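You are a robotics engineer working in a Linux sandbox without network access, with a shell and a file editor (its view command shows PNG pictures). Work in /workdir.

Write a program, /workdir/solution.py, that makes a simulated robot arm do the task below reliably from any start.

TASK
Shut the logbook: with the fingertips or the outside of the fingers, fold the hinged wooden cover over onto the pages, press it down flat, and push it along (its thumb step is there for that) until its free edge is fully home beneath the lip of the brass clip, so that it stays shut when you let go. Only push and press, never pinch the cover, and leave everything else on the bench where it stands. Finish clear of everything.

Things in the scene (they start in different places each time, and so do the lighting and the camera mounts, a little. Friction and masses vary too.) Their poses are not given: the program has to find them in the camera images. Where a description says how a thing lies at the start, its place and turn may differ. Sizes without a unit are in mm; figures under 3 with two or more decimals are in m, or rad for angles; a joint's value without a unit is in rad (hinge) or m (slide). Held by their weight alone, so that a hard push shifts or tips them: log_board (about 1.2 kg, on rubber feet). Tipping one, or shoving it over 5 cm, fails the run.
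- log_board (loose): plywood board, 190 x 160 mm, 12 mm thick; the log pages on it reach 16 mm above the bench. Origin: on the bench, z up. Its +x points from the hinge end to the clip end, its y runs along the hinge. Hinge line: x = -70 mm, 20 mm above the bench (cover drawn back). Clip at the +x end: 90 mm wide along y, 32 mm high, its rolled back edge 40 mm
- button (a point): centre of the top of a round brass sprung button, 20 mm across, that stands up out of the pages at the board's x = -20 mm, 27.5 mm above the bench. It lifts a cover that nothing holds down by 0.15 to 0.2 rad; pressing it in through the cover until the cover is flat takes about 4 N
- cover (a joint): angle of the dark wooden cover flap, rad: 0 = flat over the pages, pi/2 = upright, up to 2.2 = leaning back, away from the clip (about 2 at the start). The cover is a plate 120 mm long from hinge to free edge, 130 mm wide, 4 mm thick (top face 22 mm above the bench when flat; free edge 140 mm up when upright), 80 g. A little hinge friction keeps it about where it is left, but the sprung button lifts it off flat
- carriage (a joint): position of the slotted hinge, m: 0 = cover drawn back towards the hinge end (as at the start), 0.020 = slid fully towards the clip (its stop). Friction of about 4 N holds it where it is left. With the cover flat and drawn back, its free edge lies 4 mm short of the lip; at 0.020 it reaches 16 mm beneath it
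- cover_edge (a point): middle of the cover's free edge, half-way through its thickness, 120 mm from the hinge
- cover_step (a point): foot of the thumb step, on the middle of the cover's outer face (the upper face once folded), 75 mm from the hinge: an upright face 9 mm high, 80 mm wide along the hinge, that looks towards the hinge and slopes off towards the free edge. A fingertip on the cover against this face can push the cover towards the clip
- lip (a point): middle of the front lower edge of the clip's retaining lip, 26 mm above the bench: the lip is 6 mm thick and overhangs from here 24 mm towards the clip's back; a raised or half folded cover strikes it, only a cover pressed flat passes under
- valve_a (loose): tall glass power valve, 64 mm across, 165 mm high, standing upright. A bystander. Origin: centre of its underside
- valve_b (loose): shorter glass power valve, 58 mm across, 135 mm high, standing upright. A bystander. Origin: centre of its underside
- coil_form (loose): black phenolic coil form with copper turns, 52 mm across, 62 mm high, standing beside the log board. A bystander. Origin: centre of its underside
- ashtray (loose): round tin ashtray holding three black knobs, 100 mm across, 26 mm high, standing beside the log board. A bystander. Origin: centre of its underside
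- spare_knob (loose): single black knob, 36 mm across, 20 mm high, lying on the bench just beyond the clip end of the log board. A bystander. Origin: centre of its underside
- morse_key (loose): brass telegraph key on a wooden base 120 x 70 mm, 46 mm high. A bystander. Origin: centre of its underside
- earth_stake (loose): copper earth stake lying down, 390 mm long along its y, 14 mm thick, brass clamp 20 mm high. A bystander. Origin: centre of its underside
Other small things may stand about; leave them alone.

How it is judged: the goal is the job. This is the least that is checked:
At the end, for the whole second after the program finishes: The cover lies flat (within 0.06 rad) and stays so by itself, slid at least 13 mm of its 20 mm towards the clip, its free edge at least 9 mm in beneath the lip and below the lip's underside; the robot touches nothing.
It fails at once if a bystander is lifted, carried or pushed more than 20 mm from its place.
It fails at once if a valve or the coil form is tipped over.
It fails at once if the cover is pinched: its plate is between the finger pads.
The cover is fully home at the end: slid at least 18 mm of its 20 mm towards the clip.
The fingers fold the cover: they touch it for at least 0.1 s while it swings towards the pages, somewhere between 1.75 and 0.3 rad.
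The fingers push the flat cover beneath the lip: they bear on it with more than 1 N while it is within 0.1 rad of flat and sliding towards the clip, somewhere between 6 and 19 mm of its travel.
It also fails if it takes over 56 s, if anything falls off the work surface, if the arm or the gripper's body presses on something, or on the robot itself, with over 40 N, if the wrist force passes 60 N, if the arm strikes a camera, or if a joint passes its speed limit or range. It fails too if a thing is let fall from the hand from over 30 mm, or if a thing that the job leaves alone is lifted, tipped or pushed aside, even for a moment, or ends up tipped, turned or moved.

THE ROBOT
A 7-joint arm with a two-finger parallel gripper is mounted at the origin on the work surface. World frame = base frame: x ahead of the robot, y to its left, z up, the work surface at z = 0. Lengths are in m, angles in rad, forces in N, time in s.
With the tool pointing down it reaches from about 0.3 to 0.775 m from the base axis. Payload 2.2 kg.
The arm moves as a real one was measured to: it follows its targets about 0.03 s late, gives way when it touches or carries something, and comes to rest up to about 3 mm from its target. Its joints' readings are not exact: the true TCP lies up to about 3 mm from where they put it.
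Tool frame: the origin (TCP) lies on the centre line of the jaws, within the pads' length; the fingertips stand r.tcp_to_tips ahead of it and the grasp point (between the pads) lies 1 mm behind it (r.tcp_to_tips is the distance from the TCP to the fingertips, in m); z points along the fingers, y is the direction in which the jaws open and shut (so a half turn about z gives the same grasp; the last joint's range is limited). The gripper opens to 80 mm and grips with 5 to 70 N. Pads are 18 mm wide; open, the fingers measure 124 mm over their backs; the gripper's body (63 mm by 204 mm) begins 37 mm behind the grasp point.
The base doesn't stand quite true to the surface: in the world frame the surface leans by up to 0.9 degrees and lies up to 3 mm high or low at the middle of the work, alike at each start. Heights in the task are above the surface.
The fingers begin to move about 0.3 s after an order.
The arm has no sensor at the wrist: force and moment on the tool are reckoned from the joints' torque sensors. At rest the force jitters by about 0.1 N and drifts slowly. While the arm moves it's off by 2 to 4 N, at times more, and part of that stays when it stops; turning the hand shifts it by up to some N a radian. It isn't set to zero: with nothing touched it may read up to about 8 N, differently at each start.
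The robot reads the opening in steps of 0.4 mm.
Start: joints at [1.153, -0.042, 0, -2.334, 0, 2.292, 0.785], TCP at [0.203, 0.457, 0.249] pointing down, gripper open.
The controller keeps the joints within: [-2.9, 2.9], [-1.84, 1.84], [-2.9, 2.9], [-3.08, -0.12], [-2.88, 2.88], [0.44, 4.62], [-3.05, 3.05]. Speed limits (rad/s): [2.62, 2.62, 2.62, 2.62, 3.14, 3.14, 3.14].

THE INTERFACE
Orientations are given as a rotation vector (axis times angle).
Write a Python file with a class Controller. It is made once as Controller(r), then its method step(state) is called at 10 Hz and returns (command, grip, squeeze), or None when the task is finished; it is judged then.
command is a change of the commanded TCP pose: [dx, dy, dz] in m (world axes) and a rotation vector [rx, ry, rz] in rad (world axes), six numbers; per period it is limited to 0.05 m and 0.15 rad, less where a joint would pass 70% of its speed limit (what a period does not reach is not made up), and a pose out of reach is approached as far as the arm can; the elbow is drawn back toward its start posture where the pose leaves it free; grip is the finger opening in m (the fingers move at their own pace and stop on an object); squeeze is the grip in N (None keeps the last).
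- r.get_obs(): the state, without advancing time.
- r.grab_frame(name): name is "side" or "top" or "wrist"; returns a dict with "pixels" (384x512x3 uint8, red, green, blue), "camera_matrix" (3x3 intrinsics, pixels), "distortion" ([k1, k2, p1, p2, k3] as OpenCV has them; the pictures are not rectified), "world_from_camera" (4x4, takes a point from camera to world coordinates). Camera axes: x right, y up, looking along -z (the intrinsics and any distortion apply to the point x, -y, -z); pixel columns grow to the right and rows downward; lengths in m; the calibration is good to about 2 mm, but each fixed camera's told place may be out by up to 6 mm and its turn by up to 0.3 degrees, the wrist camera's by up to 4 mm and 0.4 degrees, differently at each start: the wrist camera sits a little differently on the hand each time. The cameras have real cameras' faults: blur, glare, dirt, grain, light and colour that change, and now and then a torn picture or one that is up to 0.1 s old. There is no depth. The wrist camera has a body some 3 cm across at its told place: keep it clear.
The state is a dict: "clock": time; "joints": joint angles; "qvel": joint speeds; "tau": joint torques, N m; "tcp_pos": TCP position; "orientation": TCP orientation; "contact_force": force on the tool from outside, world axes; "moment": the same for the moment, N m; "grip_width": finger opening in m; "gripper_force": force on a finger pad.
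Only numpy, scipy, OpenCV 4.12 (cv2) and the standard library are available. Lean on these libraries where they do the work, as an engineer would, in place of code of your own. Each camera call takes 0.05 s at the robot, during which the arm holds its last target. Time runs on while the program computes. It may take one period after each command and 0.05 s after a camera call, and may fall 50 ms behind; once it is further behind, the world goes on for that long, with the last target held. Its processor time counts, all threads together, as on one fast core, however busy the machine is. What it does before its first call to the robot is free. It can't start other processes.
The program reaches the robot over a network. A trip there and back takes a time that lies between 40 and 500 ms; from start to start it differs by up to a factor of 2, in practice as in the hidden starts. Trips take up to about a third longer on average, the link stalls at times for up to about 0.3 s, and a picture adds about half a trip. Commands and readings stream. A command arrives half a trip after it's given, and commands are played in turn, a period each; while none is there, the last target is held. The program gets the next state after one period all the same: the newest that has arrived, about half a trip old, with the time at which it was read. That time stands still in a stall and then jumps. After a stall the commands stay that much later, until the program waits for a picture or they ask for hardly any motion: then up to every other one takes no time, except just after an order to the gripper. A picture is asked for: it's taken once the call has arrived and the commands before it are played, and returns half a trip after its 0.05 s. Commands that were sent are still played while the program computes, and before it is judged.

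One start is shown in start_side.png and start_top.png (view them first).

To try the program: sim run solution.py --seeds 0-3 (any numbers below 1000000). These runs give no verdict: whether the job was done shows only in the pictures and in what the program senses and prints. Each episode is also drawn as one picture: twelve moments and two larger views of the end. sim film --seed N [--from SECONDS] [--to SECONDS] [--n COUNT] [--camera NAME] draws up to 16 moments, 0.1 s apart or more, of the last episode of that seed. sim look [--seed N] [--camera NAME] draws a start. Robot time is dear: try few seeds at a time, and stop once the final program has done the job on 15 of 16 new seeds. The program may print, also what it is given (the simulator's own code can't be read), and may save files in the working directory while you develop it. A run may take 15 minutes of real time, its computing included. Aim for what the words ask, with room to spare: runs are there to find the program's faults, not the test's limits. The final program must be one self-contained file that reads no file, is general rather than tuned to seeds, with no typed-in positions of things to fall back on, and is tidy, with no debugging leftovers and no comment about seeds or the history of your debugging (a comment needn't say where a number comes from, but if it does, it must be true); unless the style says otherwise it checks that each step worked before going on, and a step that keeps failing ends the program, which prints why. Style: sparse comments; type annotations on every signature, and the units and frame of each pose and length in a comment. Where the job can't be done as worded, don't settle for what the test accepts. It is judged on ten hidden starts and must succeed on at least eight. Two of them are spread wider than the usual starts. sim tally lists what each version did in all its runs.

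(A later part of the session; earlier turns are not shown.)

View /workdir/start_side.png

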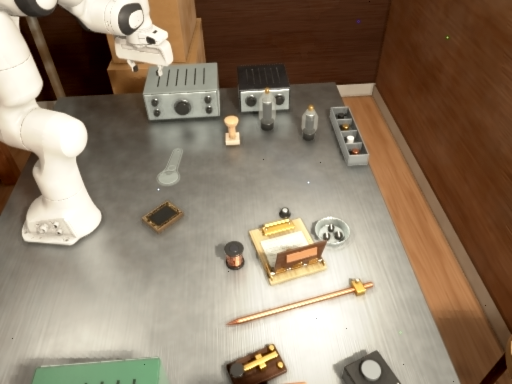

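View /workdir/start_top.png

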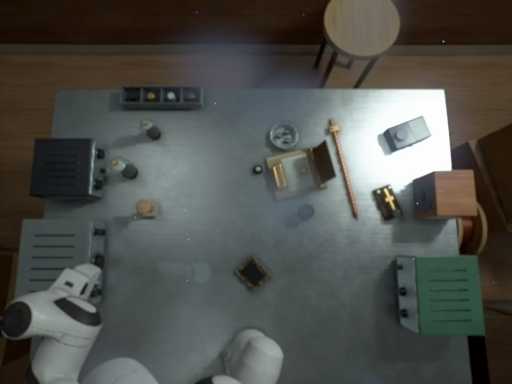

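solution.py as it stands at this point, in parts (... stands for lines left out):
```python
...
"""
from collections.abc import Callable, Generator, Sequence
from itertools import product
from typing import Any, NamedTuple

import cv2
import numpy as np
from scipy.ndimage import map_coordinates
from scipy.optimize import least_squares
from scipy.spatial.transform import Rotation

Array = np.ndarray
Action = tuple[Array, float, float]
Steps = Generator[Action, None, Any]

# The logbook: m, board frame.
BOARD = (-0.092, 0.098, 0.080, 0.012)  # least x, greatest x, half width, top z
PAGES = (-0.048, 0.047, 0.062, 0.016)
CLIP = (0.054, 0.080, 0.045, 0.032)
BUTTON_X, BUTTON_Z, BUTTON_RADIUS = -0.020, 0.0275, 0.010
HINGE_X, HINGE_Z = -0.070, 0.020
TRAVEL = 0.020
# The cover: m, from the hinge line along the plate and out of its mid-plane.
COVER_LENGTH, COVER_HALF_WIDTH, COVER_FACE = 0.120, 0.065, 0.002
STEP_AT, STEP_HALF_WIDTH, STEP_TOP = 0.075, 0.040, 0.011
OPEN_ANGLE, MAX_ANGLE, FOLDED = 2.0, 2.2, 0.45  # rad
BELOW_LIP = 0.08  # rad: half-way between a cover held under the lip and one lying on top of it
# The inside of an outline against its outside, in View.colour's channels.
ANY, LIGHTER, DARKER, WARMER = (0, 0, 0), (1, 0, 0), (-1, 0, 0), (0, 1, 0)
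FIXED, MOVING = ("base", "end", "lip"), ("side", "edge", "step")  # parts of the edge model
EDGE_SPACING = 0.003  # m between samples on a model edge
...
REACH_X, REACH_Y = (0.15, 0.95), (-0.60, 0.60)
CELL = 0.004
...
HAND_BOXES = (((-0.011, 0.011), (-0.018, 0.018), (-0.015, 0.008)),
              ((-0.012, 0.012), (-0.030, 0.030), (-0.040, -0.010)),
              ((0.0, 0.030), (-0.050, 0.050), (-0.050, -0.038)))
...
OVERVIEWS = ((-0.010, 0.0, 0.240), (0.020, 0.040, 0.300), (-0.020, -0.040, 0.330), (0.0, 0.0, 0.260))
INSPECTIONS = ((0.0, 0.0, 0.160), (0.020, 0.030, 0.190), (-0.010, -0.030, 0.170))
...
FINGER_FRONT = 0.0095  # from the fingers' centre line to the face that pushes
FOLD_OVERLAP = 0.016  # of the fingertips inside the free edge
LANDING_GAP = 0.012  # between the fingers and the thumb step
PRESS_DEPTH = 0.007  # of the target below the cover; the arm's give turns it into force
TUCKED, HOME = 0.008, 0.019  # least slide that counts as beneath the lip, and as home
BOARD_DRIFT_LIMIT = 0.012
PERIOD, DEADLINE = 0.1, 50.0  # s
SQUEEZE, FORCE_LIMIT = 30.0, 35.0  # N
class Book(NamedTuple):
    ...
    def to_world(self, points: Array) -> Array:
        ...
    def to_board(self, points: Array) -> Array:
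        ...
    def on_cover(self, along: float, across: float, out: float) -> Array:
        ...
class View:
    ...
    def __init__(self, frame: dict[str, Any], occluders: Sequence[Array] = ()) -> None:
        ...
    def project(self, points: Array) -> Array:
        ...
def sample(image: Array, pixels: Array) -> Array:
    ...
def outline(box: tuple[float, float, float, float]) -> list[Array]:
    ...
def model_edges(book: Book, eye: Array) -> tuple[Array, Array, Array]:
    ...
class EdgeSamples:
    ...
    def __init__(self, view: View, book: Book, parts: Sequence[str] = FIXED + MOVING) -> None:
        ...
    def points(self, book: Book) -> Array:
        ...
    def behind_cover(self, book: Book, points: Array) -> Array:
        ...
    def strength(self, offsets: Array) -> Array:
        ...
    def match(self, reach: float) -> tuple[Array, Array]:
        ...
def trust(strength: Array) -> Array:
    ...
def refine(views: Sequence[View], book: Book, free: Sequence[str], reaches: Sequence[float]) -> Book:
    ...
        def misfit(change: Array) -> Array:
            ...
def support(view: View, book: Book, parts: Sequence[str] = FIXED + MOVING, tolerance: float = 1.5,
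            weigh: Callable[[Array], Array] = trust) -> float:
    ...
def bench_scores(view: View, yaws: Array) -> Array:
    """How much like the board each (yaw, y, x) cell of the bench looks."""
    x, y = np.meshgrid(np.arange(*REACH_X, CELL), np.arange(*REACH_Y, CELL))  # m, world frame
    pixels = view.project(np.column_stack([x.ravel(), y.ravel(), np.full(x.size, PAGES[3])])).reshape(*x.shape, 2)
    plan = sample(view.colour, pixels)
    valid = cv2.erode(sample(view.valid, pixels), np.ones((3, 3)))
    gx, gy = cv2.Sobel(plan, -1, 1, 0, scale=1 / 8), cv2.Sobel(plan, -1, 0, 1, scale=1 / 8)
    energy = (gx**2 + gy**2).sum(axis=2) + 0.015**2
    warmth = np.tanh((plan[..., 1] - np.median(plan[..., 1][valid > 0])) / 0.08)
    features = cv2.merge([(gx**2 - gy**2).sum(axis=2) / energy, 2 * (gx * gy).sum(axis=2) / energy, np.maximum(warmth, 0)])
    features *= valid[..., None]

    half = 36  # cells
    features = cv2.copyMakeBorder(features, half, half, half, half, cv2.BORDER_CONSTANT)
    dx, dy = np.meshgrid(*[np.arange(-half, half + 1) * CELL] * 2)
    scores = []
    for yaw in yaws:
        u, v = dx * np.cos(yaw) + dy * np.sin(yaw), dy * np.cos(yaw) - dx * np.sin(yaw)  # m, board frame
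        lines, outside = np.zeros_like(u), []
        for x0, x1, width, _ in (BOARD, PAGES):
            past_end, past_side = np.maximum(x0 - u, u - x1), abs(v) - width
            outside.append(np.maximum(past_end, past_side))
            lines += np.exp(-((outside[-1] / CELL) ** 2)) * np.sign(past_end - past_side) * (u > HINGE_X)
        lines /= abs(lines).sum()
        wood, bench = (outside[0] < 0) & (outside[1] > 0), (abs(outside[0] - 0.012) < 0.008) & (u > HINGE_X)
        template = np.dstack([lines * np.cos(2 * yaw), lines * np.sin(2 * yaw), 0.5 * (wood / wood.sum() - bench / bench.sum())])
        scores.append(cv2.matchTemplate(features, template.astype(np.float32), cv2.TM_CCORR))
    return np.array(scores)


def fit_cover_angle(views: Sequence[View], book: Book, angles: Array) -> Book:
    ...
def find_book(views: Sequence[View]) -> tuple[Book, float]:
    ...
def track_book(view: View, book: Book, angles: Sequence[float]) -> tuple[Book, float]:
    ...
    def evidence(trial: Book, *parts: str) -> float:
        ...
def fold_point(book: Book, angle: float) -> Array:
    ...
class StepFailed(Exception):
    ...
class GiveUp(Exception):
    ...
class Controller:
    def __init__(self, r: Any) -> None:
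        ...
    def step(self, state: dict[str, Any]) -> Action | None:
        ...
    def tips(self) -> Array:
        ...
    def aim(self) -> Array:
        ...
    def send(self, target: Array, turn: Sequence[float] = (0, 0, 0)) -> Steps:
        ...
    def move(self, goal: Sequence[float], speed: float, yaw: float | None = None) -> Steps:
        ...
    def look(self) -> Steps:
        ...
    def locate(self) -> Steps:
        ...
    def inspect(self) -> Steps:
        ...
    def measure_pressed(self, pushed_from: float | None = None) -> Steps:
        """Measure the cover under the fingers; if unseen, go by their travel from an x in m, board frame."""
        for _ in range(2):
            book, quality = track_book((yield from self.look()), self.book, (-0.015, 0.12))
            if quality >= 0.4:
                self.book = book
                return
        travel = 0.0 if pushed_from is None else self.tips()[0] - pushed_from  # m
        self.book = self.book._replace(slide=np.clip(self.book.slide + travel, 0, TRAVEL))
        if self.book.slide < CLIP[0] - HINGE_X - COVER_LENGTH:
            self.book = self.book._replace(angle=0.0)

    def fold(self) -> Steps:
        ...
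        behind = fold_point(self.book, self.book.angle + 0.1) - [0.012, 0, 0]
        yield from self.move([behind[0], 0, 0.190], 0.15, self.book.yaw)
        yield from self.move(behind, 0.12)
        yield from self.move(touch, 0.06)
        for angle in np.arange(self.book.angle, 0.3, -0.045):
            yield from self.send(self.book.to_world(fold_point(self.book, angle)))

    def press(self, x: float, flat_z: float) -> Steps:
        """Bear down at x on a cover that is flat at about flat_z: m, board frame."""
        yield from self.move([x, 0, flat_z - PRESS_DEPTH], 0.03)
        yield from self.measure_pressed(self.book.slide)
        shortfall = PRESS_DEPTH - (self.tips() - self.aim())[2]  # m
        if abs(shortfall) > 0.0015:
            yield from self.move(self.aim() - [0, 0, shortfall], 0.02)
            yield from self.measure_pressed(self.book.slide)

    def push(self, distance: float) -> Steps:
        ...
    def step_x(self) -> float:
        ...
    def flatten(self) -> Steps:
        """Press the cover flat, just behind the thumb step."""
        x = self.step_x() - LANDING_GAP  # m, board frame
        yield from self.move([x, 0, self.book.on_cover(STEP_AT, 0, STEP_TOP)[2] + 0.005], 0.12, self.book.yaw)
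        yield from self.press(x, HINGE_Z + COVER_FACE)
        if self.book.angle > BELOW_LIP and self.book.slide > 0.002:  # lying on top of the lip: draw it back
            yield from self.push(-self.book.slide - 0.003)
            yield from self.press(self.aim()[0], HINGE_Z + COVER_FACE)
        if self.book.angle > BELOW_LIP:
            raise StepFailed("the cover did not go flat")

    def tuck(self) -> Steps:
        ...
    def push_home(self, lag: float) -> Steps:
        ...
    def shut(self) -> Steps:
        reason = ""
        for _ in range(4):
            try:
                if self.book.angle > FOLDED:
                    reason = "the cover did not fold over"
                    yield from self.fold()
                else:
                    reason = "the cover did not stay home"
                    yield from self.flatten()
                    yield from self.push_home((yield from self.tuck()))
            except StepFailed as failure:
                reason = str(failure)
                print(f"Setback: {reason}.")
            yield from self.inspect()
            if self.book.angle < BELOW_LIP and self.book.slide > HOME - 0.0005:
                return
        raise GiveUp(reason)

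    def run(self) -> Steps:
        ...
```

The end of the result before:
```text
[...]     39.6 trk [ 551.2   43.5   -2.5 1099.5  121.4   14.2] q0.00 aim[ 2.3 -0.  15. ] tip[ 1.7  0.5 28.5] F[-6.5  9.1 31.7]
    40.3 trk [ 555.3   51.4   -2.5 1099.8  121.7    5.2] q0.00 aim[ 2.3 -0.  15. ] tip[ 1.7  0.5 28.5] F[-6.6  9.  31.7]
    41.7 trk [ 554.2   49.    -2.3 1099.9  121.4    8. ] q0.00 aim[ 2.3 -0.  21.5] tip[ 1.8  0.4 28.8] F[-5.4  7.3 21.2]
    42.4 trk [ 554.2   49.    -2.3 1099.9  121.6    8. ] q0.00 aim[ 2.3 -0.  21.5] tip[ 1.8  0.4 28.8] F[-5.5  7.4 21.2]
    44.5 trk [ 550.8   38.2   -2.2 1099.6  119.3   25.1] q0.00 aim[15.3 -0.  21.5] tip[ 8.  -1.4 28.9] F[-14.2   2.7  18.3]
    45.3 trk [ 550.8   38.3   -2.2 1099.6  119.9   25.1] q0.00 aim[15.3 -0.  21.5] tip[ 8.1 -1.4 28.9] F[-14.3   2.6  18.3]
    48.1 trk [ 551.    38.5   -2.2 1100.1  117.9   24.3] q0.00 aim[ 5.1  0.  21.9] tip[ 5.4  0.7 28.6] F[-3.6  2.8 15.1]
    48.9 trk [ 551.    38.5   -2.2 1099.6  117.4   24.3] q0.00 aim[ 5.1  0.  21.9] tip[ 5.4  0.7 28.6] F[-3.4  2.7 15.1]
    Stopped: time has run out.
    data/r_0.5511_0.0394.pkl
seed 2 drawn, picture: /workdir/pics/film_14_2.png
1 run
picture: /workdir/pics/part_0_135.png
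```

```bash
cd /workdir; python3 - <<'E'
s=open('solution.py').read()
def rep(a,b):
    global s
    assert a in s,a
    s=s.replace(a,b)
i=s.index("        if self.book.angle > BELOW_LIP and self.book.slide > 0.002");j=s.index("        if self.book.angle > BELOW_LIP:")
s=s[:i]+s[j:]
rep('''    def press(self''','''    def draw_back(self) -> Steps:
        """Drag the hinge back, for a raised cover that has slid so far that it would land on the lip."""
        x = HINGE_X - 0.004  # m, board frame
        yield from self.move([x + self.book.slide, 0, HINGE_Z + 0.020], 0.12, self.book.yaw)
        yield from self.move([x + self.book.slide, 0, HINGE_Z - 0.004], 0.04)
        yield from self.move([x - 0.005, 0, HINGE_Z - 0.004], 0.02)

    def press(self''')
rep('''                else:
                    reason = "the cover did not stay home"''','''                elif self.book.angle > BELOW_LIP and self.book.slide > LIP_GAP - 0.001:
                    reason = "the cover could not be drawn back from the lip"
                    yield from self.draw_back()
                else:
                    reason = "the cover did not stay home"''')
rep("CLIP[0] - HINGE_X - COVER_LENGTH","LIP_GAP");rep("TRAVEL = 0.020\n","TRAVEL, LIP_GAP = 0.020, 0.004  # slide to the stop, and until the free edge reaches the lip\n")
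rep("for _ in range(4):\n            try","for _ in range(5):\n            try")
rep('''    features = cv2.merge([(gx**2 - gy**2).sum(axis=2) / energy, 2 * (gx * gy).sum(axis=2) / energy, np.maximum(warmth, 0)])
    features *= valid[..., None]
''','''    directions = [(gx**2 - gy**2).sum(axis=2) / energy, 2 * (gx * gy).sum(axis=2) / energy]
    features = cv2.merge(directions + [np.maximum(warmth, 0)]) * valid[..., None]
''')
rep('''        template = np.dstack([lines * np.cos(2 * yaw), lines * np.sin(2 * yaw), 0.5 * (wood / wood.sum() - bench / bench.sum())])''','''        tint = 0.5 * (wood / wood.sum() - bench / bench.sum())
        template = np.dstack([lines * np.cos(2 * yaw), lines * np.sin(2 * yaw), tint])''')
rep("from scipy.ndimage import map_coordinates\n","")
open('solution.py','w').write(s)
E
cat solution.py dbg_tail.py fault_tail.py > fault.py; sim run fault.py --seeds 2; cat solution.py
```

View /workdir/pics/part_0_135.png

```text
seed 2: ran (41.46 s, 3.85 s of it while the program computed)
  peaks (forces smoothed over 0.04 s; joint_speed as a share of its limit): {'wrist_N': 19.26, 'joint_speed': 0.19}
  printed:
    0.0 find [ 556.    39.    -2.  1106.4 1915.3    0. ] q0.63
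    5.0 find [ 551.1   39.4   -1.9 1104.9 2004.5    0. ] q0.88
    19.5 trk [ 550.5   39.3   -1.5 1103.2  217.    10.4] q0.72 aim[  0.   0. 160.] tip[  0.9  -0.1 160.2] F[-0.1  0.4 -0.9]
    26.0 trk [ 550.4   39.1   -1.4 1104.   215.7    1.1] q0.71 aim[  0.   0. 160.] tip[  0.6   0.4 160.2] F[-0.8 -0.5  0.4]
    29.7 trk [ 549.    38.6   -2.1 1101.7  -14.8    2. ] q0.73 aim[-15.4   0.   15. ] tip[-14.    0.8  21.1] F[-0.9  2.6 13.5]
    31.9 trk [ 549.1   38.8   -2.2 1100.8  -15.2   12.4] q0.69 aim[-0.6 -1.1 15.7] tip[-2.1 -0.4 21.6] F[-5.2  3.6 13.3]
    35.2 trk [ 549.1   39.1   -2.1 1100.7  -19.    12.4] q0.74 aim[ 9.4  0.  14.7] tip[ 9.3  0.6 21.2] F[-3.2  3.2 13.8]
    37.0 trk [ 549.2   39.3   -2.1 1100.   -19.8   19.4] q0.72 aim[19.2 -0.1 14.6] tip[16.5  0.4 21. ] F[-7.8  5.  14.6]
    39.7 trk [ 550.4   39.1   -1.6 1103.7   12.5   19.1] q0.89 aim[  0.   0. 160.] tip[  0.7   0.1 160.1] F[-1.6 -1.  -1.3]
    Shut: the cover is slid 19.1 mm and lies at 0.012 rad.
    data/r_0.5511_0.0394.pkl
seed 2 drawn, picture: /workdir/pics/film_15_2.png
1 run
"""Shut the logbook: fold the cover with the closed fingers, press it flat, push it under the clip.

Lengths are in m, angles in rad, forces in N, times in s. "World" is the robot's base frame.
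"Board" has its origin on the bench, x from the hinge to the clip, y along the hinge and z up.
"""
from collections.abc import Callable, Generator, Sequence
from itertools import product
from typing import Any, NamedTuple

import cv2
import numpy as np
from scipy.optimize import least_squares
from scipy.spatial.transform import Rotation

Array = np.ndarray
Action = tuple[Array, float, float]
Steps = Generator[Action, None, Any]

# The logbook: m, board frame.
BOARD = (-0.092, 0.098, 0.080, 0.012)  # least x, greatest x, half width, top z
PAGES = (-0.048, 0.047, 0.062, 0.016)
CLIP = (0.054, 0.080, 0.045, 0.032)
BUTTON_X, BUTTON_Z, BUTTON_RADIUS = -0.020, 0.0275, 0.010
HINGE_X, HINGE_Z = -0.070, 0.020
TRAVEL, LIP_GAP = 0.020, 0.004  # slide to the stop, and until the free edge reaches the lip
# The cover: m, from the hinge line along the plate and out of its mid-plane.
COVER_LENGTH, COVER_HALF_WIDTH, COVER_FACE = 0.120, 0.065, 0.002
STEP_AT, STEP_HALF_WIDTH, STEP_TOP = 0.075, 0.040, 0.011
OPEN_ANGLE, MAX_ANGLE, FOLDED = 2.0, 2.2, 0.45  # rad
BELOW_LIP = 0.08  # rad: half-way between a cover held under the lip and one lying on top of it
# The inside of an outline against its outside, in View.colour's channels.
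ANY, LIGHTER, DARKER, WARMER = (0, 0, 0), (1, 0, 0), (-1, 0, 0), (0, 1, 0)

FIXED, MOVING = ("base", "end", "lip"), ("side", "edge", "step")  # parts of the edge model
EDGE_SPACING = 0.003  # m between samples on a model edge

# Search for the board: m, world frame.
REACH_X, REACH_Y = (0.15, 0.95), (-0.60, 0.60)
CELL = 0.004

# The shut fingers and the gripper's body as x, y and z ranges: m, tool frame.
HAND_BOXES = (((-0.011, 0.011), (-0.018, 0.018), (-0.015, 0.008)),
              ((-0.012, 0.012), (-0.030, 0.030), (-0.040, -0.010)),
              ((0.0, 0.030), (-0.050, 0.050), (-0.050, -0.038)))
# Fingertip positions: m, board frame.
OVERVIEWS = ((-0.010, 0.0, 0.240), (0.020, 0.040, 0.300), (-0.020, -0.040, 0.330), (0.0, 0.0, 0.260))
INSPECTIONS = ((0.0, 0.0, 0.160), (0.020, 0.030, 0.190), (-0.010, -0.030, 0.170))
# Lengths in m, along the board's axes.
FINGER_FRONT = 0.0095  # from the fingers' centre line to the face that pushes
FOLD_OVERLAP = 0.016  # of the fingertips inside the free edge
LANDING_GAP = 0.012  # between the fingers and the thumb step
PRESS_DEPTH = 0.007  # of the target below the cover; the arm's give turns it into force
TUCKED, HOME = 0.008, 0.019  # least slide that counts as beneath the lip, and as home
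BOARD_DRIFT_LIMIT = 0.012

PERIOD, DEADLINE = 0.1, 50.0  # s
SQUEEZE, FORCE_LIMIT = 30.0, 35.0  # N


class Book(NamedTuple):
    x: float  # board origin: m, world frame
    y: float
    z: float
    yaw: float  # rad about world z
    angle: float = OPEN_ANGLE  # cover: rad, 0 = flat
    slide: float = 0.0  # carriage: m along board x

    def to_world(self, points: Array) -> Array:
        """Points in m, from the board frame to the world frame."""
        return Rotation.from_euler("z", self.yaw).apply(points) + self[:3]

    def to_board(self, points: Array) -> Array:
        """Points in m, from the world frame to the board frame."""
        return Rotation.from_euler("z", -self.yaw).apply(np.asarray(points) - self[:3])

    def on_cover(self, along: float, across: float, out: float) -> Array:
        """A point in m, from the cover's frame to the board frame."""
        c, s = np.cos(self.angle), np.sin(self.angle)
        return np.array([HINGE_X + self.slide + along * c - out * s, across, HINGE_Z + along * s + out * c])


class View:
    """One calibrated picture, less what the occluders (sets of corners in m, world frame) hide."""

    def __init__(self, frame: dict[str, Any], occluders: Sequence[Array] = ()) -> None:
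        self.matrix, self.distortion = frame["camera_matrix"], frame["distortion"]
        pose = np.asarray(frame["world_from_camera"])
        self.eye = pose[:3, 3]  # m, world frame
        self.axes = pose[:3, :3] * [1, -1, -1]
        rgb = cv2.GaussianBlur(frame["pixels"].astype(np.float32), (0, 0), 1.0)
        red, green, blue = cv2.split(np.sqrt((rgb + 4) / 259))
        self.colour = cv2.merge([(red + green + blue) / 3, 1.2 * (red - blue), 1.2 * (red - green)])
        self.du = cv2.Sobel(self.colour, -1, 1, 0, scale=1 / 8)
        self.dv = cv2.Sobel(self.colour, -1, 0, 1, scale=1 / 8)
        self.valid = np.zeros(red.shape, np.float32)
        self.valid[6:-10, 6:-6] = 1
        for corners in occluders:
            cv2.fillConvexPoly(self.valid, cv2.convexHull(self.project(corners).astype(np.int32)), 0)

    def project(self, points: Array) -> Array:
        """Pixels of points given in m, world frame."""
        local = (points - self.eye) @ self.axes
        local[:, 2] = np.maximum(local[:, 2], np.hypot(local[:, 0], local[:, 1]) / 1.3)  # lens model's range
        return cv2.projectPoints(local, np.zeros(3), np.zeros(3), self.matrix, self.distortion)[0][:, 0]


def sample(image: Array, pixels: Array) -> Array:
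    return cv2.remap(image, pixels.astype(np.float32), None, cv2.INTER_LINEAR)


def outline(box: tuple[float, float, float, float]) -> list[Array]:
    """Corners of a box's top: m, board frame."""
    x0, x1, y, z = box
    return [np.array(p) for p in ((x1, y, z), (x0, y, z), (x0, -y, z), (x1, -y, z), (x1, y, z))]


def model_edges(book: Book, eye: Array) -> tuple[Array, Array, Array]:
    """Edge segments (n, 2, 3) for an eye, both in m, board frame; their parts; their contrasts."""
    turn = np.linspace(0, 2 * np.pi, 11)
    button = [np.array([BUTTON_X + BUTTON_RADIUS * np.cos(a), BUTTON_RADIUS * np.sin(a), BUTTON_Z]) for a in turn]
    outward = book.on_cover(0, 0, 1) - book.on_cover(0, 0, 0)
    face = COVER_FACE * np.sign((eye - book.on_cover(0, 0, 0)) @ outward)
    w = COVER_HALF_WIDTH
    plate = [book.on_cover(a, y, face) for a, y in ((0.01, -w), (COVER_LENGTH, -w), (COVER_LENGTH, w), (0.01, w))]
    step = [book.on_cover(STEP_AT, y, STEP_TOP) for y in (STEP_HALF_WIDTH, -STEP_HALF_WIDTH)]
    board, clip, shade = outline(BOARD), outline(CLIP), DARKER if book.angle < FOLDED else ANY
    chains = [(board[:4], "base", ANY), (board[3:], "end", ANY), (outline(PAGES), "base", ANY), (button, "base", ANY),
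              (clip[:2], "base", WARMER), (clip[1:3], "lip", WARMER), (clip[2:4], "base", WARMER),
              (plate[:2], "side", shade), (plate[1:3], "edge", shade), (plate[2:], "side", shade),
              (step, "step" if face > 0 else "hidden", LIGHTER)]
    rows = [(pair, part, contrast) for chain, part, contrast in chains for pair in zip(chain, chain[1:])]
    segments, parts, contrasts = map(np.array, zip(*rows))
    return segments, parts, contrasts


class EdgeSamples:
    """Points along the model's edges that a view can see."""

    def __init__(self, view: View, book: Book, parts: Sequence[str] = FIXED + MOVING) -> None:
        self.view = view
        self.eye = book.to_board(view.eye)  # m, board frame
        segments, names, contrasts = model_edges(book, self.eye)
        counts = np.ceil(np.linalg.norm(segments[:, 1] - segments[:, 0], axis=1) / EDGE_SPACING).astype(int)
        self.index = np.repeat(np.arange(len(counts)), counts)
        self.share = np.concatenate([(np.arange(n) + 0.5) / n for n in counts])[:, None]
        points = self.points(book)
        pixels = view.project(book.to_world(points))
        tangent = view.project(book.to_world(points + 0.01 * np.diff(segments, axis=1)[self.index, 0])) - pixels
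        seen = sample(view.valid, pixels[None])[0] > 0.99
        at_clip = (points[:, 0] > CLIP[0] - 0.012) & (abs(points[:, 1]) < CLIP[2] + 0.005)
        seen &= np.isin(names[self.index], parts)
        seen &= ~np.where(np.isin(names[self.index], MOVING), at_clip, self.behind_cover(book, points))
        self.index, self.share, self.pixels = self.index[seen], self.share[seen], pixels[seen]
        self.contrasts = contrasts[self.index]
        self.normals = (tangent[:, ::-1] * [1, -1] / (np.linalg.norm(tangent, axis=1, keepdims=True) + 1e-12))[seen]

    def points(self, book: Book) -> Array:
        """m, board frame."""
        segments = model_edges(book, self.eye)[0][self.index]
        return segments[:, 0] * (1 - self.share) + segments[:, 1] * self.share

    def behind_cover(self, book: Book, points: Array) -> Array:
        """Which points (m, board frame) the cover hides."""
        hinge, to_cover = book.on_cover(0, 0, 0), Rotation.from_euler("y", book.angle)
        local, eye = to_cover.apply(points - hinge), to_cover.apply(self.eye - hinge)
        hit = local + (eye - local) * (local[:, 2:] / (local[:, 2:] - eye[2] + 1e-12))
        margin = np.where(points[:, 0] < CLIP[0] - 0.001, 0.012, 0.0)  # the button sinks under the cover
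        beyond = local[:, 2] * np.sign(eye[2]) < margin
        on_plate = abs(hit[:, :2] - [COVER_LENGTH / 2, 0]) < np.array([COVER_LENGTH / 2, COVER_HALF_WIDTH]) + 0.002
        return beyond & on_plate.all(axis=1)

    def strength(self, offsets: Array) -> Array:
        """Colour gradient across each edge less that along it, at offsets in pixels along the normal."""
        at = self.pixels[:, None] + offsets[:, None] * self.normals[:, None]
        du, dv = sample(self.view.du, at), sample(self.view.dv, at)
        nu, nv = self.normals.T[:, :, None, None]
        across, along = du * nu + dv * nv, dv * nu - du * nv
        right_way = (across * self.contrasts[:, None]).sum(axis=2) >= 0
        return right_way * (np.linalg.norm(across, axis=2) - np.linalg.norm(along, axis=2))

    def match(self, reach: float) -> tuple[Array, Array]:
        """Offset in pixels to the likeliest edge within reach, and its strength."""
        offsets = np.arange(-reach, reach + 0.01, 0.25)
        strength = np.maximum(self.strength(offsets), 0)
        peak = offsets[np.argmax(np.sqrt(strength) * np.exp(-((offsets / reach) ** 2)), axis=1)]
        near = strength * (abs(offsets - peak[:, None]) <= 1.5)
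        return near**4 @ offsets / ((near**4).sum(axis=1) + 1e-20), near.max(axis=1)


def trust(strength: Array) -> Array:
    return strength**2 / (strength**2 + 0.012**2)


def refine(views: Sequence[View], book: Book, free: Sequence[str], reaches: Sequence[float]) -> Book:
    """Fit the free fields of the book to the edges found within each reach (pixels) in turn."""
    units = np.diag(Book(0.001, 0.001, 0.001, 0.01, 0.01, 0.001))[[Book._fields.index(name) for name in free]]
    for reach in reaches:
        sets = [edges for view in views if len((edges := EdgeSamples(view, book)).index)]
        matches = [edges.match(reach) for edges in sets]

        def misfit(change: Array) -> Array:
            trial = Book(*(change @ units + book))
            errors = [0.05 * change]
            for edges, (offset, strength) in zip(sets, matches):
                shift = edges.view.project(trial.to_world(edges.points(trial))) - edges.pixels
                errors.append(trust(strength) * ((shift * edges.normals).sum(axis=1) - offset))
            return np.concatenate(errors)

        fit = least_squares(misfit, np.zeros(len(free)), loss="soft_l1", f_scale=reach / 8, ftol=1e-3, max_nfev=12)
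        book = Book(*(fit.x @ units + book))
    return book


def support(view: View, book: Book, parts: Sequence[str] = FIXED + MOVING, tolerance: float = 1.5,
            weigh: Callable[[Array], Array] = trust) -> float:
    """How well the picture bears out the model's edges, to a tolerance in pixels."""
    edges = EdgeSamples(view, book, parts)
    if not len(edges.index):
        return 0.0
    offset, strength = edges.match(2.5 * tolerance)
    return float(weigh(strength) @ np.exp(-((offset / tolerance) ** 2)) / (len(offset) + 1))


def bench_scores(view: View, yaws: Array) -> Array:
    """How much like the board each (yaw, y, x) cell of the bench looks."""
    x, y = np.meshgrid(np.arange(*REACH_X, CELL), np.arange(*REACH_Y, CELL))  # m, world frame
    pixels = view.project(np.column_stack([x.ravel(), y.ravel(), np.full(x.size, PAGES[3])])).reshape(*x.shape, 2)
    plan = sample(view.colour, pixels)
    valid = cv2.erode(sample(view.valid, pixels), np.ones((3, 3)))
    gx, gy = cv2.Sobel(plan, -1, 1, 0, scale=1 / 8), cv2.Sobel(plan, -1, 0, 1, scale=1 / 8)
    energy = (gx**2 + gy**2).sum(axis=2) + 0.015**2
    warmth = np.tanh((plan[..., 1] - np.median(plan[..., 1][valid > 0])) / 0.08)
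    directions = [(gx**2 - gy**2).sum(axis=2) / energy, 2 * (gx * gy).sum(axis=2) / energy]
    features = cv2.merge(directions + [np.maximum(warmth, 0)]) * valid[..., None]

    half = 36  # cells
    features = cv2.copyMakeBorder(features, half, half, half, half, cv2.BORDER_CONSTANT)
    dx, dy = np.meshgrid(*[np.arange(-half, half + 1) * CELL] * 2)
    scores = []
    for yaw in yaws:
        u, v = dx * np.cos(yaw) + dy * np.sin(yaw), dy * np.cos(yaw) - dx * np.sin(yaw)  # m, board frame
        lines, outside = np.zeros_like(u), []
        for x0, x1, width, _ in (BOARD, PAGES):
            past_end, past_side = np.maximum(x0 - u, u - x1), abs(v) - width
            outside.append(np.maximum(past_end, past_side))
            lines += np.exp(-((outside[-1] / CELL) ** 2)) * np.sign(past_end - past_side) * (u > HINGE_X)
        lines /= abs(lines).sum()
        wood, bench = (outside[0] < 0) & (outside[1] > 0), (abs(outside[0] - 0.012) < 0.008) & (u > HINGE_X)
        tint = 0.5 * (wood / wood.sum() - bench / bench.sum())
        template = np.dstack([lines * np.cos(2 * yaw), lines * np.sin(2 * yaw), tint])
        scores.append(cv2.matchTemplate(features, template.astype(np.float32), cv2.TM_CCORR))
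    return np.array(scores)


def fit_cover_angle(views: Sequence[View], book: Book, angles: Array) -> Book:
    return max((book._replace(angle=a) for a in angles), key=lambda b: sum(support(v, b, MOVING) for v in views))


def find_book(views: Sequence[View]) -> tuple[Book, float]:
    """Search the whole bench for the open logbook; return it and its support."""
    yaws = np.radians(np.arange(0, 360, 6))
    scores = sum(bench_scores(view, yaws) for view in views)
    turn, row, column = np.unravel_index(np.argmax(scores), scores.shape)
    found = []
    for yaw in (yaws[turn], yaws[turn] + np.pi):
        book = Book(REACH_X[0] + column * CELL, REACH_Y[0] + row * CELL, 0.0, yaw)
        book = refine(views, book, ("x", "y", "yaw"), (6, 4))
        book = fit_cover_angle(views, book, np.arange(1.7, MAX_ANGLE + 0.01, 0.04))
        book = refine(views, book, ("x", "y", "z", "yaw", "angle"), (5, 3, 3))
        found.append((book, float(np.mean([support(view, book) for view in views]))))
    return max(found, key=lambda pair: pair[1])


def track_book(view: View, book: Book, angles: Sequence[float]) -> tuple[Book, float]:
    """Refit a roughly known book, trying these cover angles and every slide; return it and its support."""

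    def evidence(trial: Book, *parts: str) -> float:
        return sum(support(view, trial, [part], 6.0, np.sqrt) for part in parts)

    shifts = np.arange(-0.006, 0.0361, 0.0015)  # m along board x
    origins = book.to_world(np.outer(shifts, [1, 0, 0]))  # m, world frame
    board = np.array([evidence(book._replace(x=x, y=y, angle=0.0, slide=0.0), "lip", "end") for x, y, _ in origins])
    board -= 6 * abs(shifts)
    cover = np.array([[evidence(book._replace(angle=a, slide=s), "edge", "step") for s in shifts] for a in angles])
    slides = shifts[:, None] - shifts
    scores = np.where(abs(slides - TRAVEL / 2) < TRAVEL / 2 + 0.001, cover[..., None] + board, -np.inf)
    a, c, b = np.unravel_index(np.argmax(scores), scores.shape)
    book = book._replace(x=origins[b, 0], y=origins[b, 1], angle=angles[a], slide=slides[c, b])
    book = refine([view], book, Book._fields, (9, 5, 3))
    lip, end, edge, step = (support(view, book, [part], 2.5) for part in ("lip", "end", "edge", "step"))
    possible = -0.003 < book.slide < TRAVEL + 0.002
    return book, min(max(lip, end), (edge + step) / 2) if possible else 0.0


def fold_point(book: Book, angle: float) -> Array:
    """Fingertip position (m, board frame) that holds the cover at an angle."""
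    book = book._replace(angle=angle)
    if angle > np.pi / 2:
        return book.on_cover(COVER_LENGTH, 0, COVER_FACE) - [FINGER_FRONT, 0, FOLD_OVERLAP]
    return book.on_cover(COVER_LENGTH - FOLD_OVERLAP, 0, COVER_FACE) - [FINGER_FRONT, 0, 0]


class StepFailed(Exception):
    """A step did not work, and may be tried again."""


class GiveUp(Exception):
    """The job cannot go on."""


class Controller:
    def __init__(self, r: Any) -> None:
        cv2.setNumThreads(1)
        self.robot = r
        self.state = r.get_obs()
        self.to_tcp = np.array([0, 0, r.tcp_to_tips])  # from the fingertips: m, world frame
        self.target = self.state["tcp_pos"] - self.to_tcp  # commanded fingertips: m, world frame
        self.rotation = Rotation.from_rotvec(self.state["orientation"])  # commanded, world frame
        self.free_force = np.array(self.state["contact_force"])  # N, world frame
        self.book: Book | None = None
        self.first_place = np.zeros(3)  # board origin once located: m, world frame
        self.script = self.run()

    def step(self, state: dict[str, Any]) -> Action | None:
        self.state = state
        return next(self.script, None)

    def tips(self) -> Array:
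        """Measured fingertip position: m, board frame."""
        return self.book.to_board(self.state["tcp_pos"] - self.to_tcp)

    def aim(self) -> Array:
        """Commanded fingertip position: m, board frame."""
        return self.book.to_board(self.target)

    def send(self, target: Array, turn: Sequence[float] = (0, 0, 0)) -> Steps:
        """One period: fingertips to the target (m), hand turned by a rotation vector (rad), world frame."""
        change = target - self.target
        if change[2] <= 0 and np.linalg.norm(self.state["contact_force"] - self.free_force) > FORCE_LIMIT:
            raise StepFailed("the hand met too much force")
        self.target = target
        yield np.concatenate([change, turn]), 0.0, SQUEEZE

    def move(self, goal: Sequence[float], speed: float, yaw: float | None = None) -> Steps:
        """Fingertips straight to the goal (m, board frame) at a mean speed in m/s; hand to a world yaw (rad)."""
        start, end = self.target, self.book.to_world(np.array(goal))  # m, world frame
        rotation = self.rotation if yaw is None else Rotation.from_euler("xz", [np.pi, yaw])
        turn = (rotation * self.rotation.inv()).as_rotvec()
        duration = max(np.linalg.norm(end - start) / speed, np.linalg.norm(turn) / 0.7) + 0.3
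        t = np.linspace(0, 1, round(duration / PERIOD) + 1)
        shares = 3 * t**2 - 2 * t**3
        for before, share in zip(shares, shares[1:]):
            yield from self.send(start + share * (end - start), (share - before) * turn)
        self.rotation = rotation

    def look(self) -> Steps:
        """Come to rest and return a wrist view; the state is then up to date with every command."""
        if self.state["clock"] > DEADLINE:
            raise GiveUp("time has run out")
        for _ in range(3):
            yield from self.send(self.target)
        frame = self.robot.grab_frame("wrist")
        self.state = self.robot.get_obs()
        hand = Rotation.from_rotvec(self.state["orientation"])
        return View(frame, [hand.apply(list(product(*box))) + self.state["tcp_pos"] for box in HAND_BOXES])

    def locate(self) -> Steps:
        """Find the book with the fixed cameras, then measure it from above with the wrist camera."""
        found = []
        while len(found) < 2 and all(quality < 0.45 for _, quality in found):
            found.append(find_book([View(self.robot.grab_frame(name)) for name in ("top", "side")]))
        self.book = max(found, key=lambda pair: pair[1])[0]
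        heading = self.rotation.as_euler("xyz")[2]
        for spot in OVERVIEWS:
            least_turn = (self.book.yaw - heading + np.pi / 2) % np.pi - np.pi / 2
            yield from self.move(spot, 0.22, heading + least_turn)
            book, quality = find_book([(yield from self.look())])
            if quality > 0.5:
                centred = np.linalg.norm(self.book.to_board(book[:3])) < 0.03
                self.book = book
                if centred and abs(book.z) < 0.012:
                    self.first_place = np.array(book[:3])
                    return
        raise GiveUp("the logbook was not found")

    def inspect(self) -> Steps:
        """Rise clear and measure the book with nothing touching it."""
        yield from self.move([self.tips()[0] - 0.001, self.aim()[1], self.aim()[2] + 0.030], 0.06)
        for spot in INSPECTIONS:
            yield from self.move(spot, 0.15)
            view = yield from self.look()
            book, quality = track_book(view, self.book, np.arange(0, FOLDED, 0.1))
            if quality < 0.4:
                book = fit_cover_angle([view], self.book, np.arange(FOLDED, MAX_ANGLE + 0.01, 0.02))
                quality = support(view, book, MOVING)
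            if quality >= 0.4:
                self.book = book
                return
        raise GiveUp("the cover cannot be made out")

    def measure_pressed(self, pushed_from: float | None = None) -> Steps:
        """Measure the cover under the fingers; if unseen, go by their travel from an x in m, board frame."""
        for _ in range(2):
            book, quality = track_book((yield from self.look()), self.book, (-0.015, 0.12))
            if quality >= 0.4:
                self.book = book
                return
        travel = 0.0 if pushed_from is None else self.tips()[0] - pushed_from  # m
        self.book = self.book._replace(slide=np.clip(self.book.slide + travel, 0, TRAVEL))
        if self.book.slide < LIP_GAP:
            self.book = self.book._replace(angle=0.0)

    def fold(self) -> Steps:
        """Come down behind the cover and sweep it over onto the button."""
        touch = fold_point(self.book, self.book.angle)  # m, board frame
        behind = fold_point(self.book, self.book.angle + 0.1) - [0.012, 0, 0]
        yield from self.move([behind[0], 0, 0.190], 0.15, self.book.yaw)
        yield from self.move(behind, 0.12)
        yield from self.move(touch, 0.06)
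        for angle in np.arange(self.book.angle, 0.3, -0.045):
            yield from self.send(self.book.to_world(fold_point(self.book, angle)))

    def draw_back(self) -> Steps:
        """Drag the hinge back, for a raised cover that has slid so far that it would land on the lip."""
        x = HINGE_X - 0.004  # m, board frame
        yield from self.move([x + self.book.slide, 0, HINGE_Z + 0.020], 0.12, self.book.yaw)
        yield from self.move([x + self.book.slide, 0, HINGE_Z - 0.004], 0.04)
        yield from self.move([x - 0.005, 0, HINGE_Z - 0.004], 0.02)

    def press(self, x: float, flat_z: float) -> Steps:
        """Bear down at x on a cover that is flat at about flat_z: m, board frame."""
        yield from self.move([x, 0, flat_z - PRESS_DEPTH], 0.03)
        yield from self.measure_pressed(self.book.slide)
        shortfall = PRESS_DEPTH - (self.tips() - self.aim())[2]  # m
        if abs(shortfall) > 0.0015:
            yield from self.move(self.aim() - [0, 0, shortfall], 0.02)
            yield from self.measure_pressed(self.book.slide)

    def push(self, distance: float) -> Steps:
        """Move the pressing fingers by a distance in m along board x and measure the outcome."""
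        if -self.book.to_board(self.first_place)[0] > BOARD_DRIFT_LIMIT:
            raise GiveUp("the board slides on the bench")
        start = self.tips()[0]  # m, board frame
        yield from self.move(self.aim() + [distance, 0, 0], 0.012)
        yield from self.measure_pressed(start)

    def step_x(self) -> float:
        """Fingertip x at which the fingers meet the flat cover's thumb step: m, board frame."""
        return HINGE_X + self.book.slide + STEP_AT - FINGER_FRONT

    def flatten(self) -> Steps:
        """Press the cover flat, just behind the thumb step."""
        x = self.step_x() - LANDING_GAP  # m, board frame
        yield from self.move([x, 0, self.book.on_cover(STEP_AT, 0, STEP_TOP)[2] + 0.005], 0.12, self.book.yaw)
        yield from self.press(x, HINGE_Z + COVER_FACE)
        if self.book.angle > BELOW_LIP:
            raise StepFailed("the cover did not go flat")

    def tuck(self) -> Steps:
        """Start the free edge under the lip; return by how much the arm lags while sliding it (m)."""
        for _ in range(3):
            if self.book.slide < TUCKED:
                yield from self.push(TUCKED - self.book.slide + 0.007 - (self.aim() - self.tips())[0] / 2)
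        if self.book.slide < TUCKED or self.book.angle > BELOW_LIP:
            raise StepFailed("the cover's edge did not pass beneath the lip")
        return float(np.clip((self.aim() - self.tips())[0], 0.001, 0.006))

    def push_home(self, lag: float) -> Steps:
        """While the lip holds the cover, close up to the thumb step; then push on it to the stop. Lag is in m."""
        x, _, flat_z = self.tips()  # m, board frame
        yield from self.move([x, 0, flat_z + 0.005], 0.03)
        yield from self.move([self.step_x() + 0.0015, 0, flat_z + 0.005], 0.015)
        yield from self.press(self.aim()[0], flat_z)
        yield from self.push(TRAVEL - self.book.slide + lag - (self.aim() - self.tips())[0] + 0.001)
        for _ in range(2):
            if self.book.slide < HOME:
                yield from self.move(self.aim() - [0, 0, 0.0015], 0.02)
                yield from self.push(TRAVEL - self.book.slide + 0.001)

    def shut(self) -> Steps:
        reason = ""
        for _ in range(5):
            try:
                if self.book.angle > FOLDED:
                    reason = "the cover did not fold over"
                    yield from self.fold()
                elif self.book.angle > BELOW_LIP and self.book.slide > LIP_GAP - 0.001:
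                    reason = "the cover could not be drawn back from the lip"
                    yield from self.draw_back()
                else:
                    reason = "the cover did not stay home"
                    yield from self.flatten()
                    yield from self.push_home((yield from self.tuck()))
            except StepFailed as failure:
                reason = str(failure)
                print(f"Setback: {reason}.")
            yield from self.inspect()
            if self.book.angle < BELOW_LIP and self.book.slide > HOME - 0.0005:
                return
        raise GiveUp(reason)

    def run(self) -> Steps:
        try:
            yield from self.locate()
            yield from self.shut()
            print(f"Shut: the cover is slid {1000 * self.book.slide:.1f} mm and lies at {self.book.angle:.3f} rad.")
        except (GiveUp, StepFailed) as failure:
            print(f"Stopped: {failure}.")
            yield from self.move(self.aim() + [0, 0, 0.080], 0.12)
```

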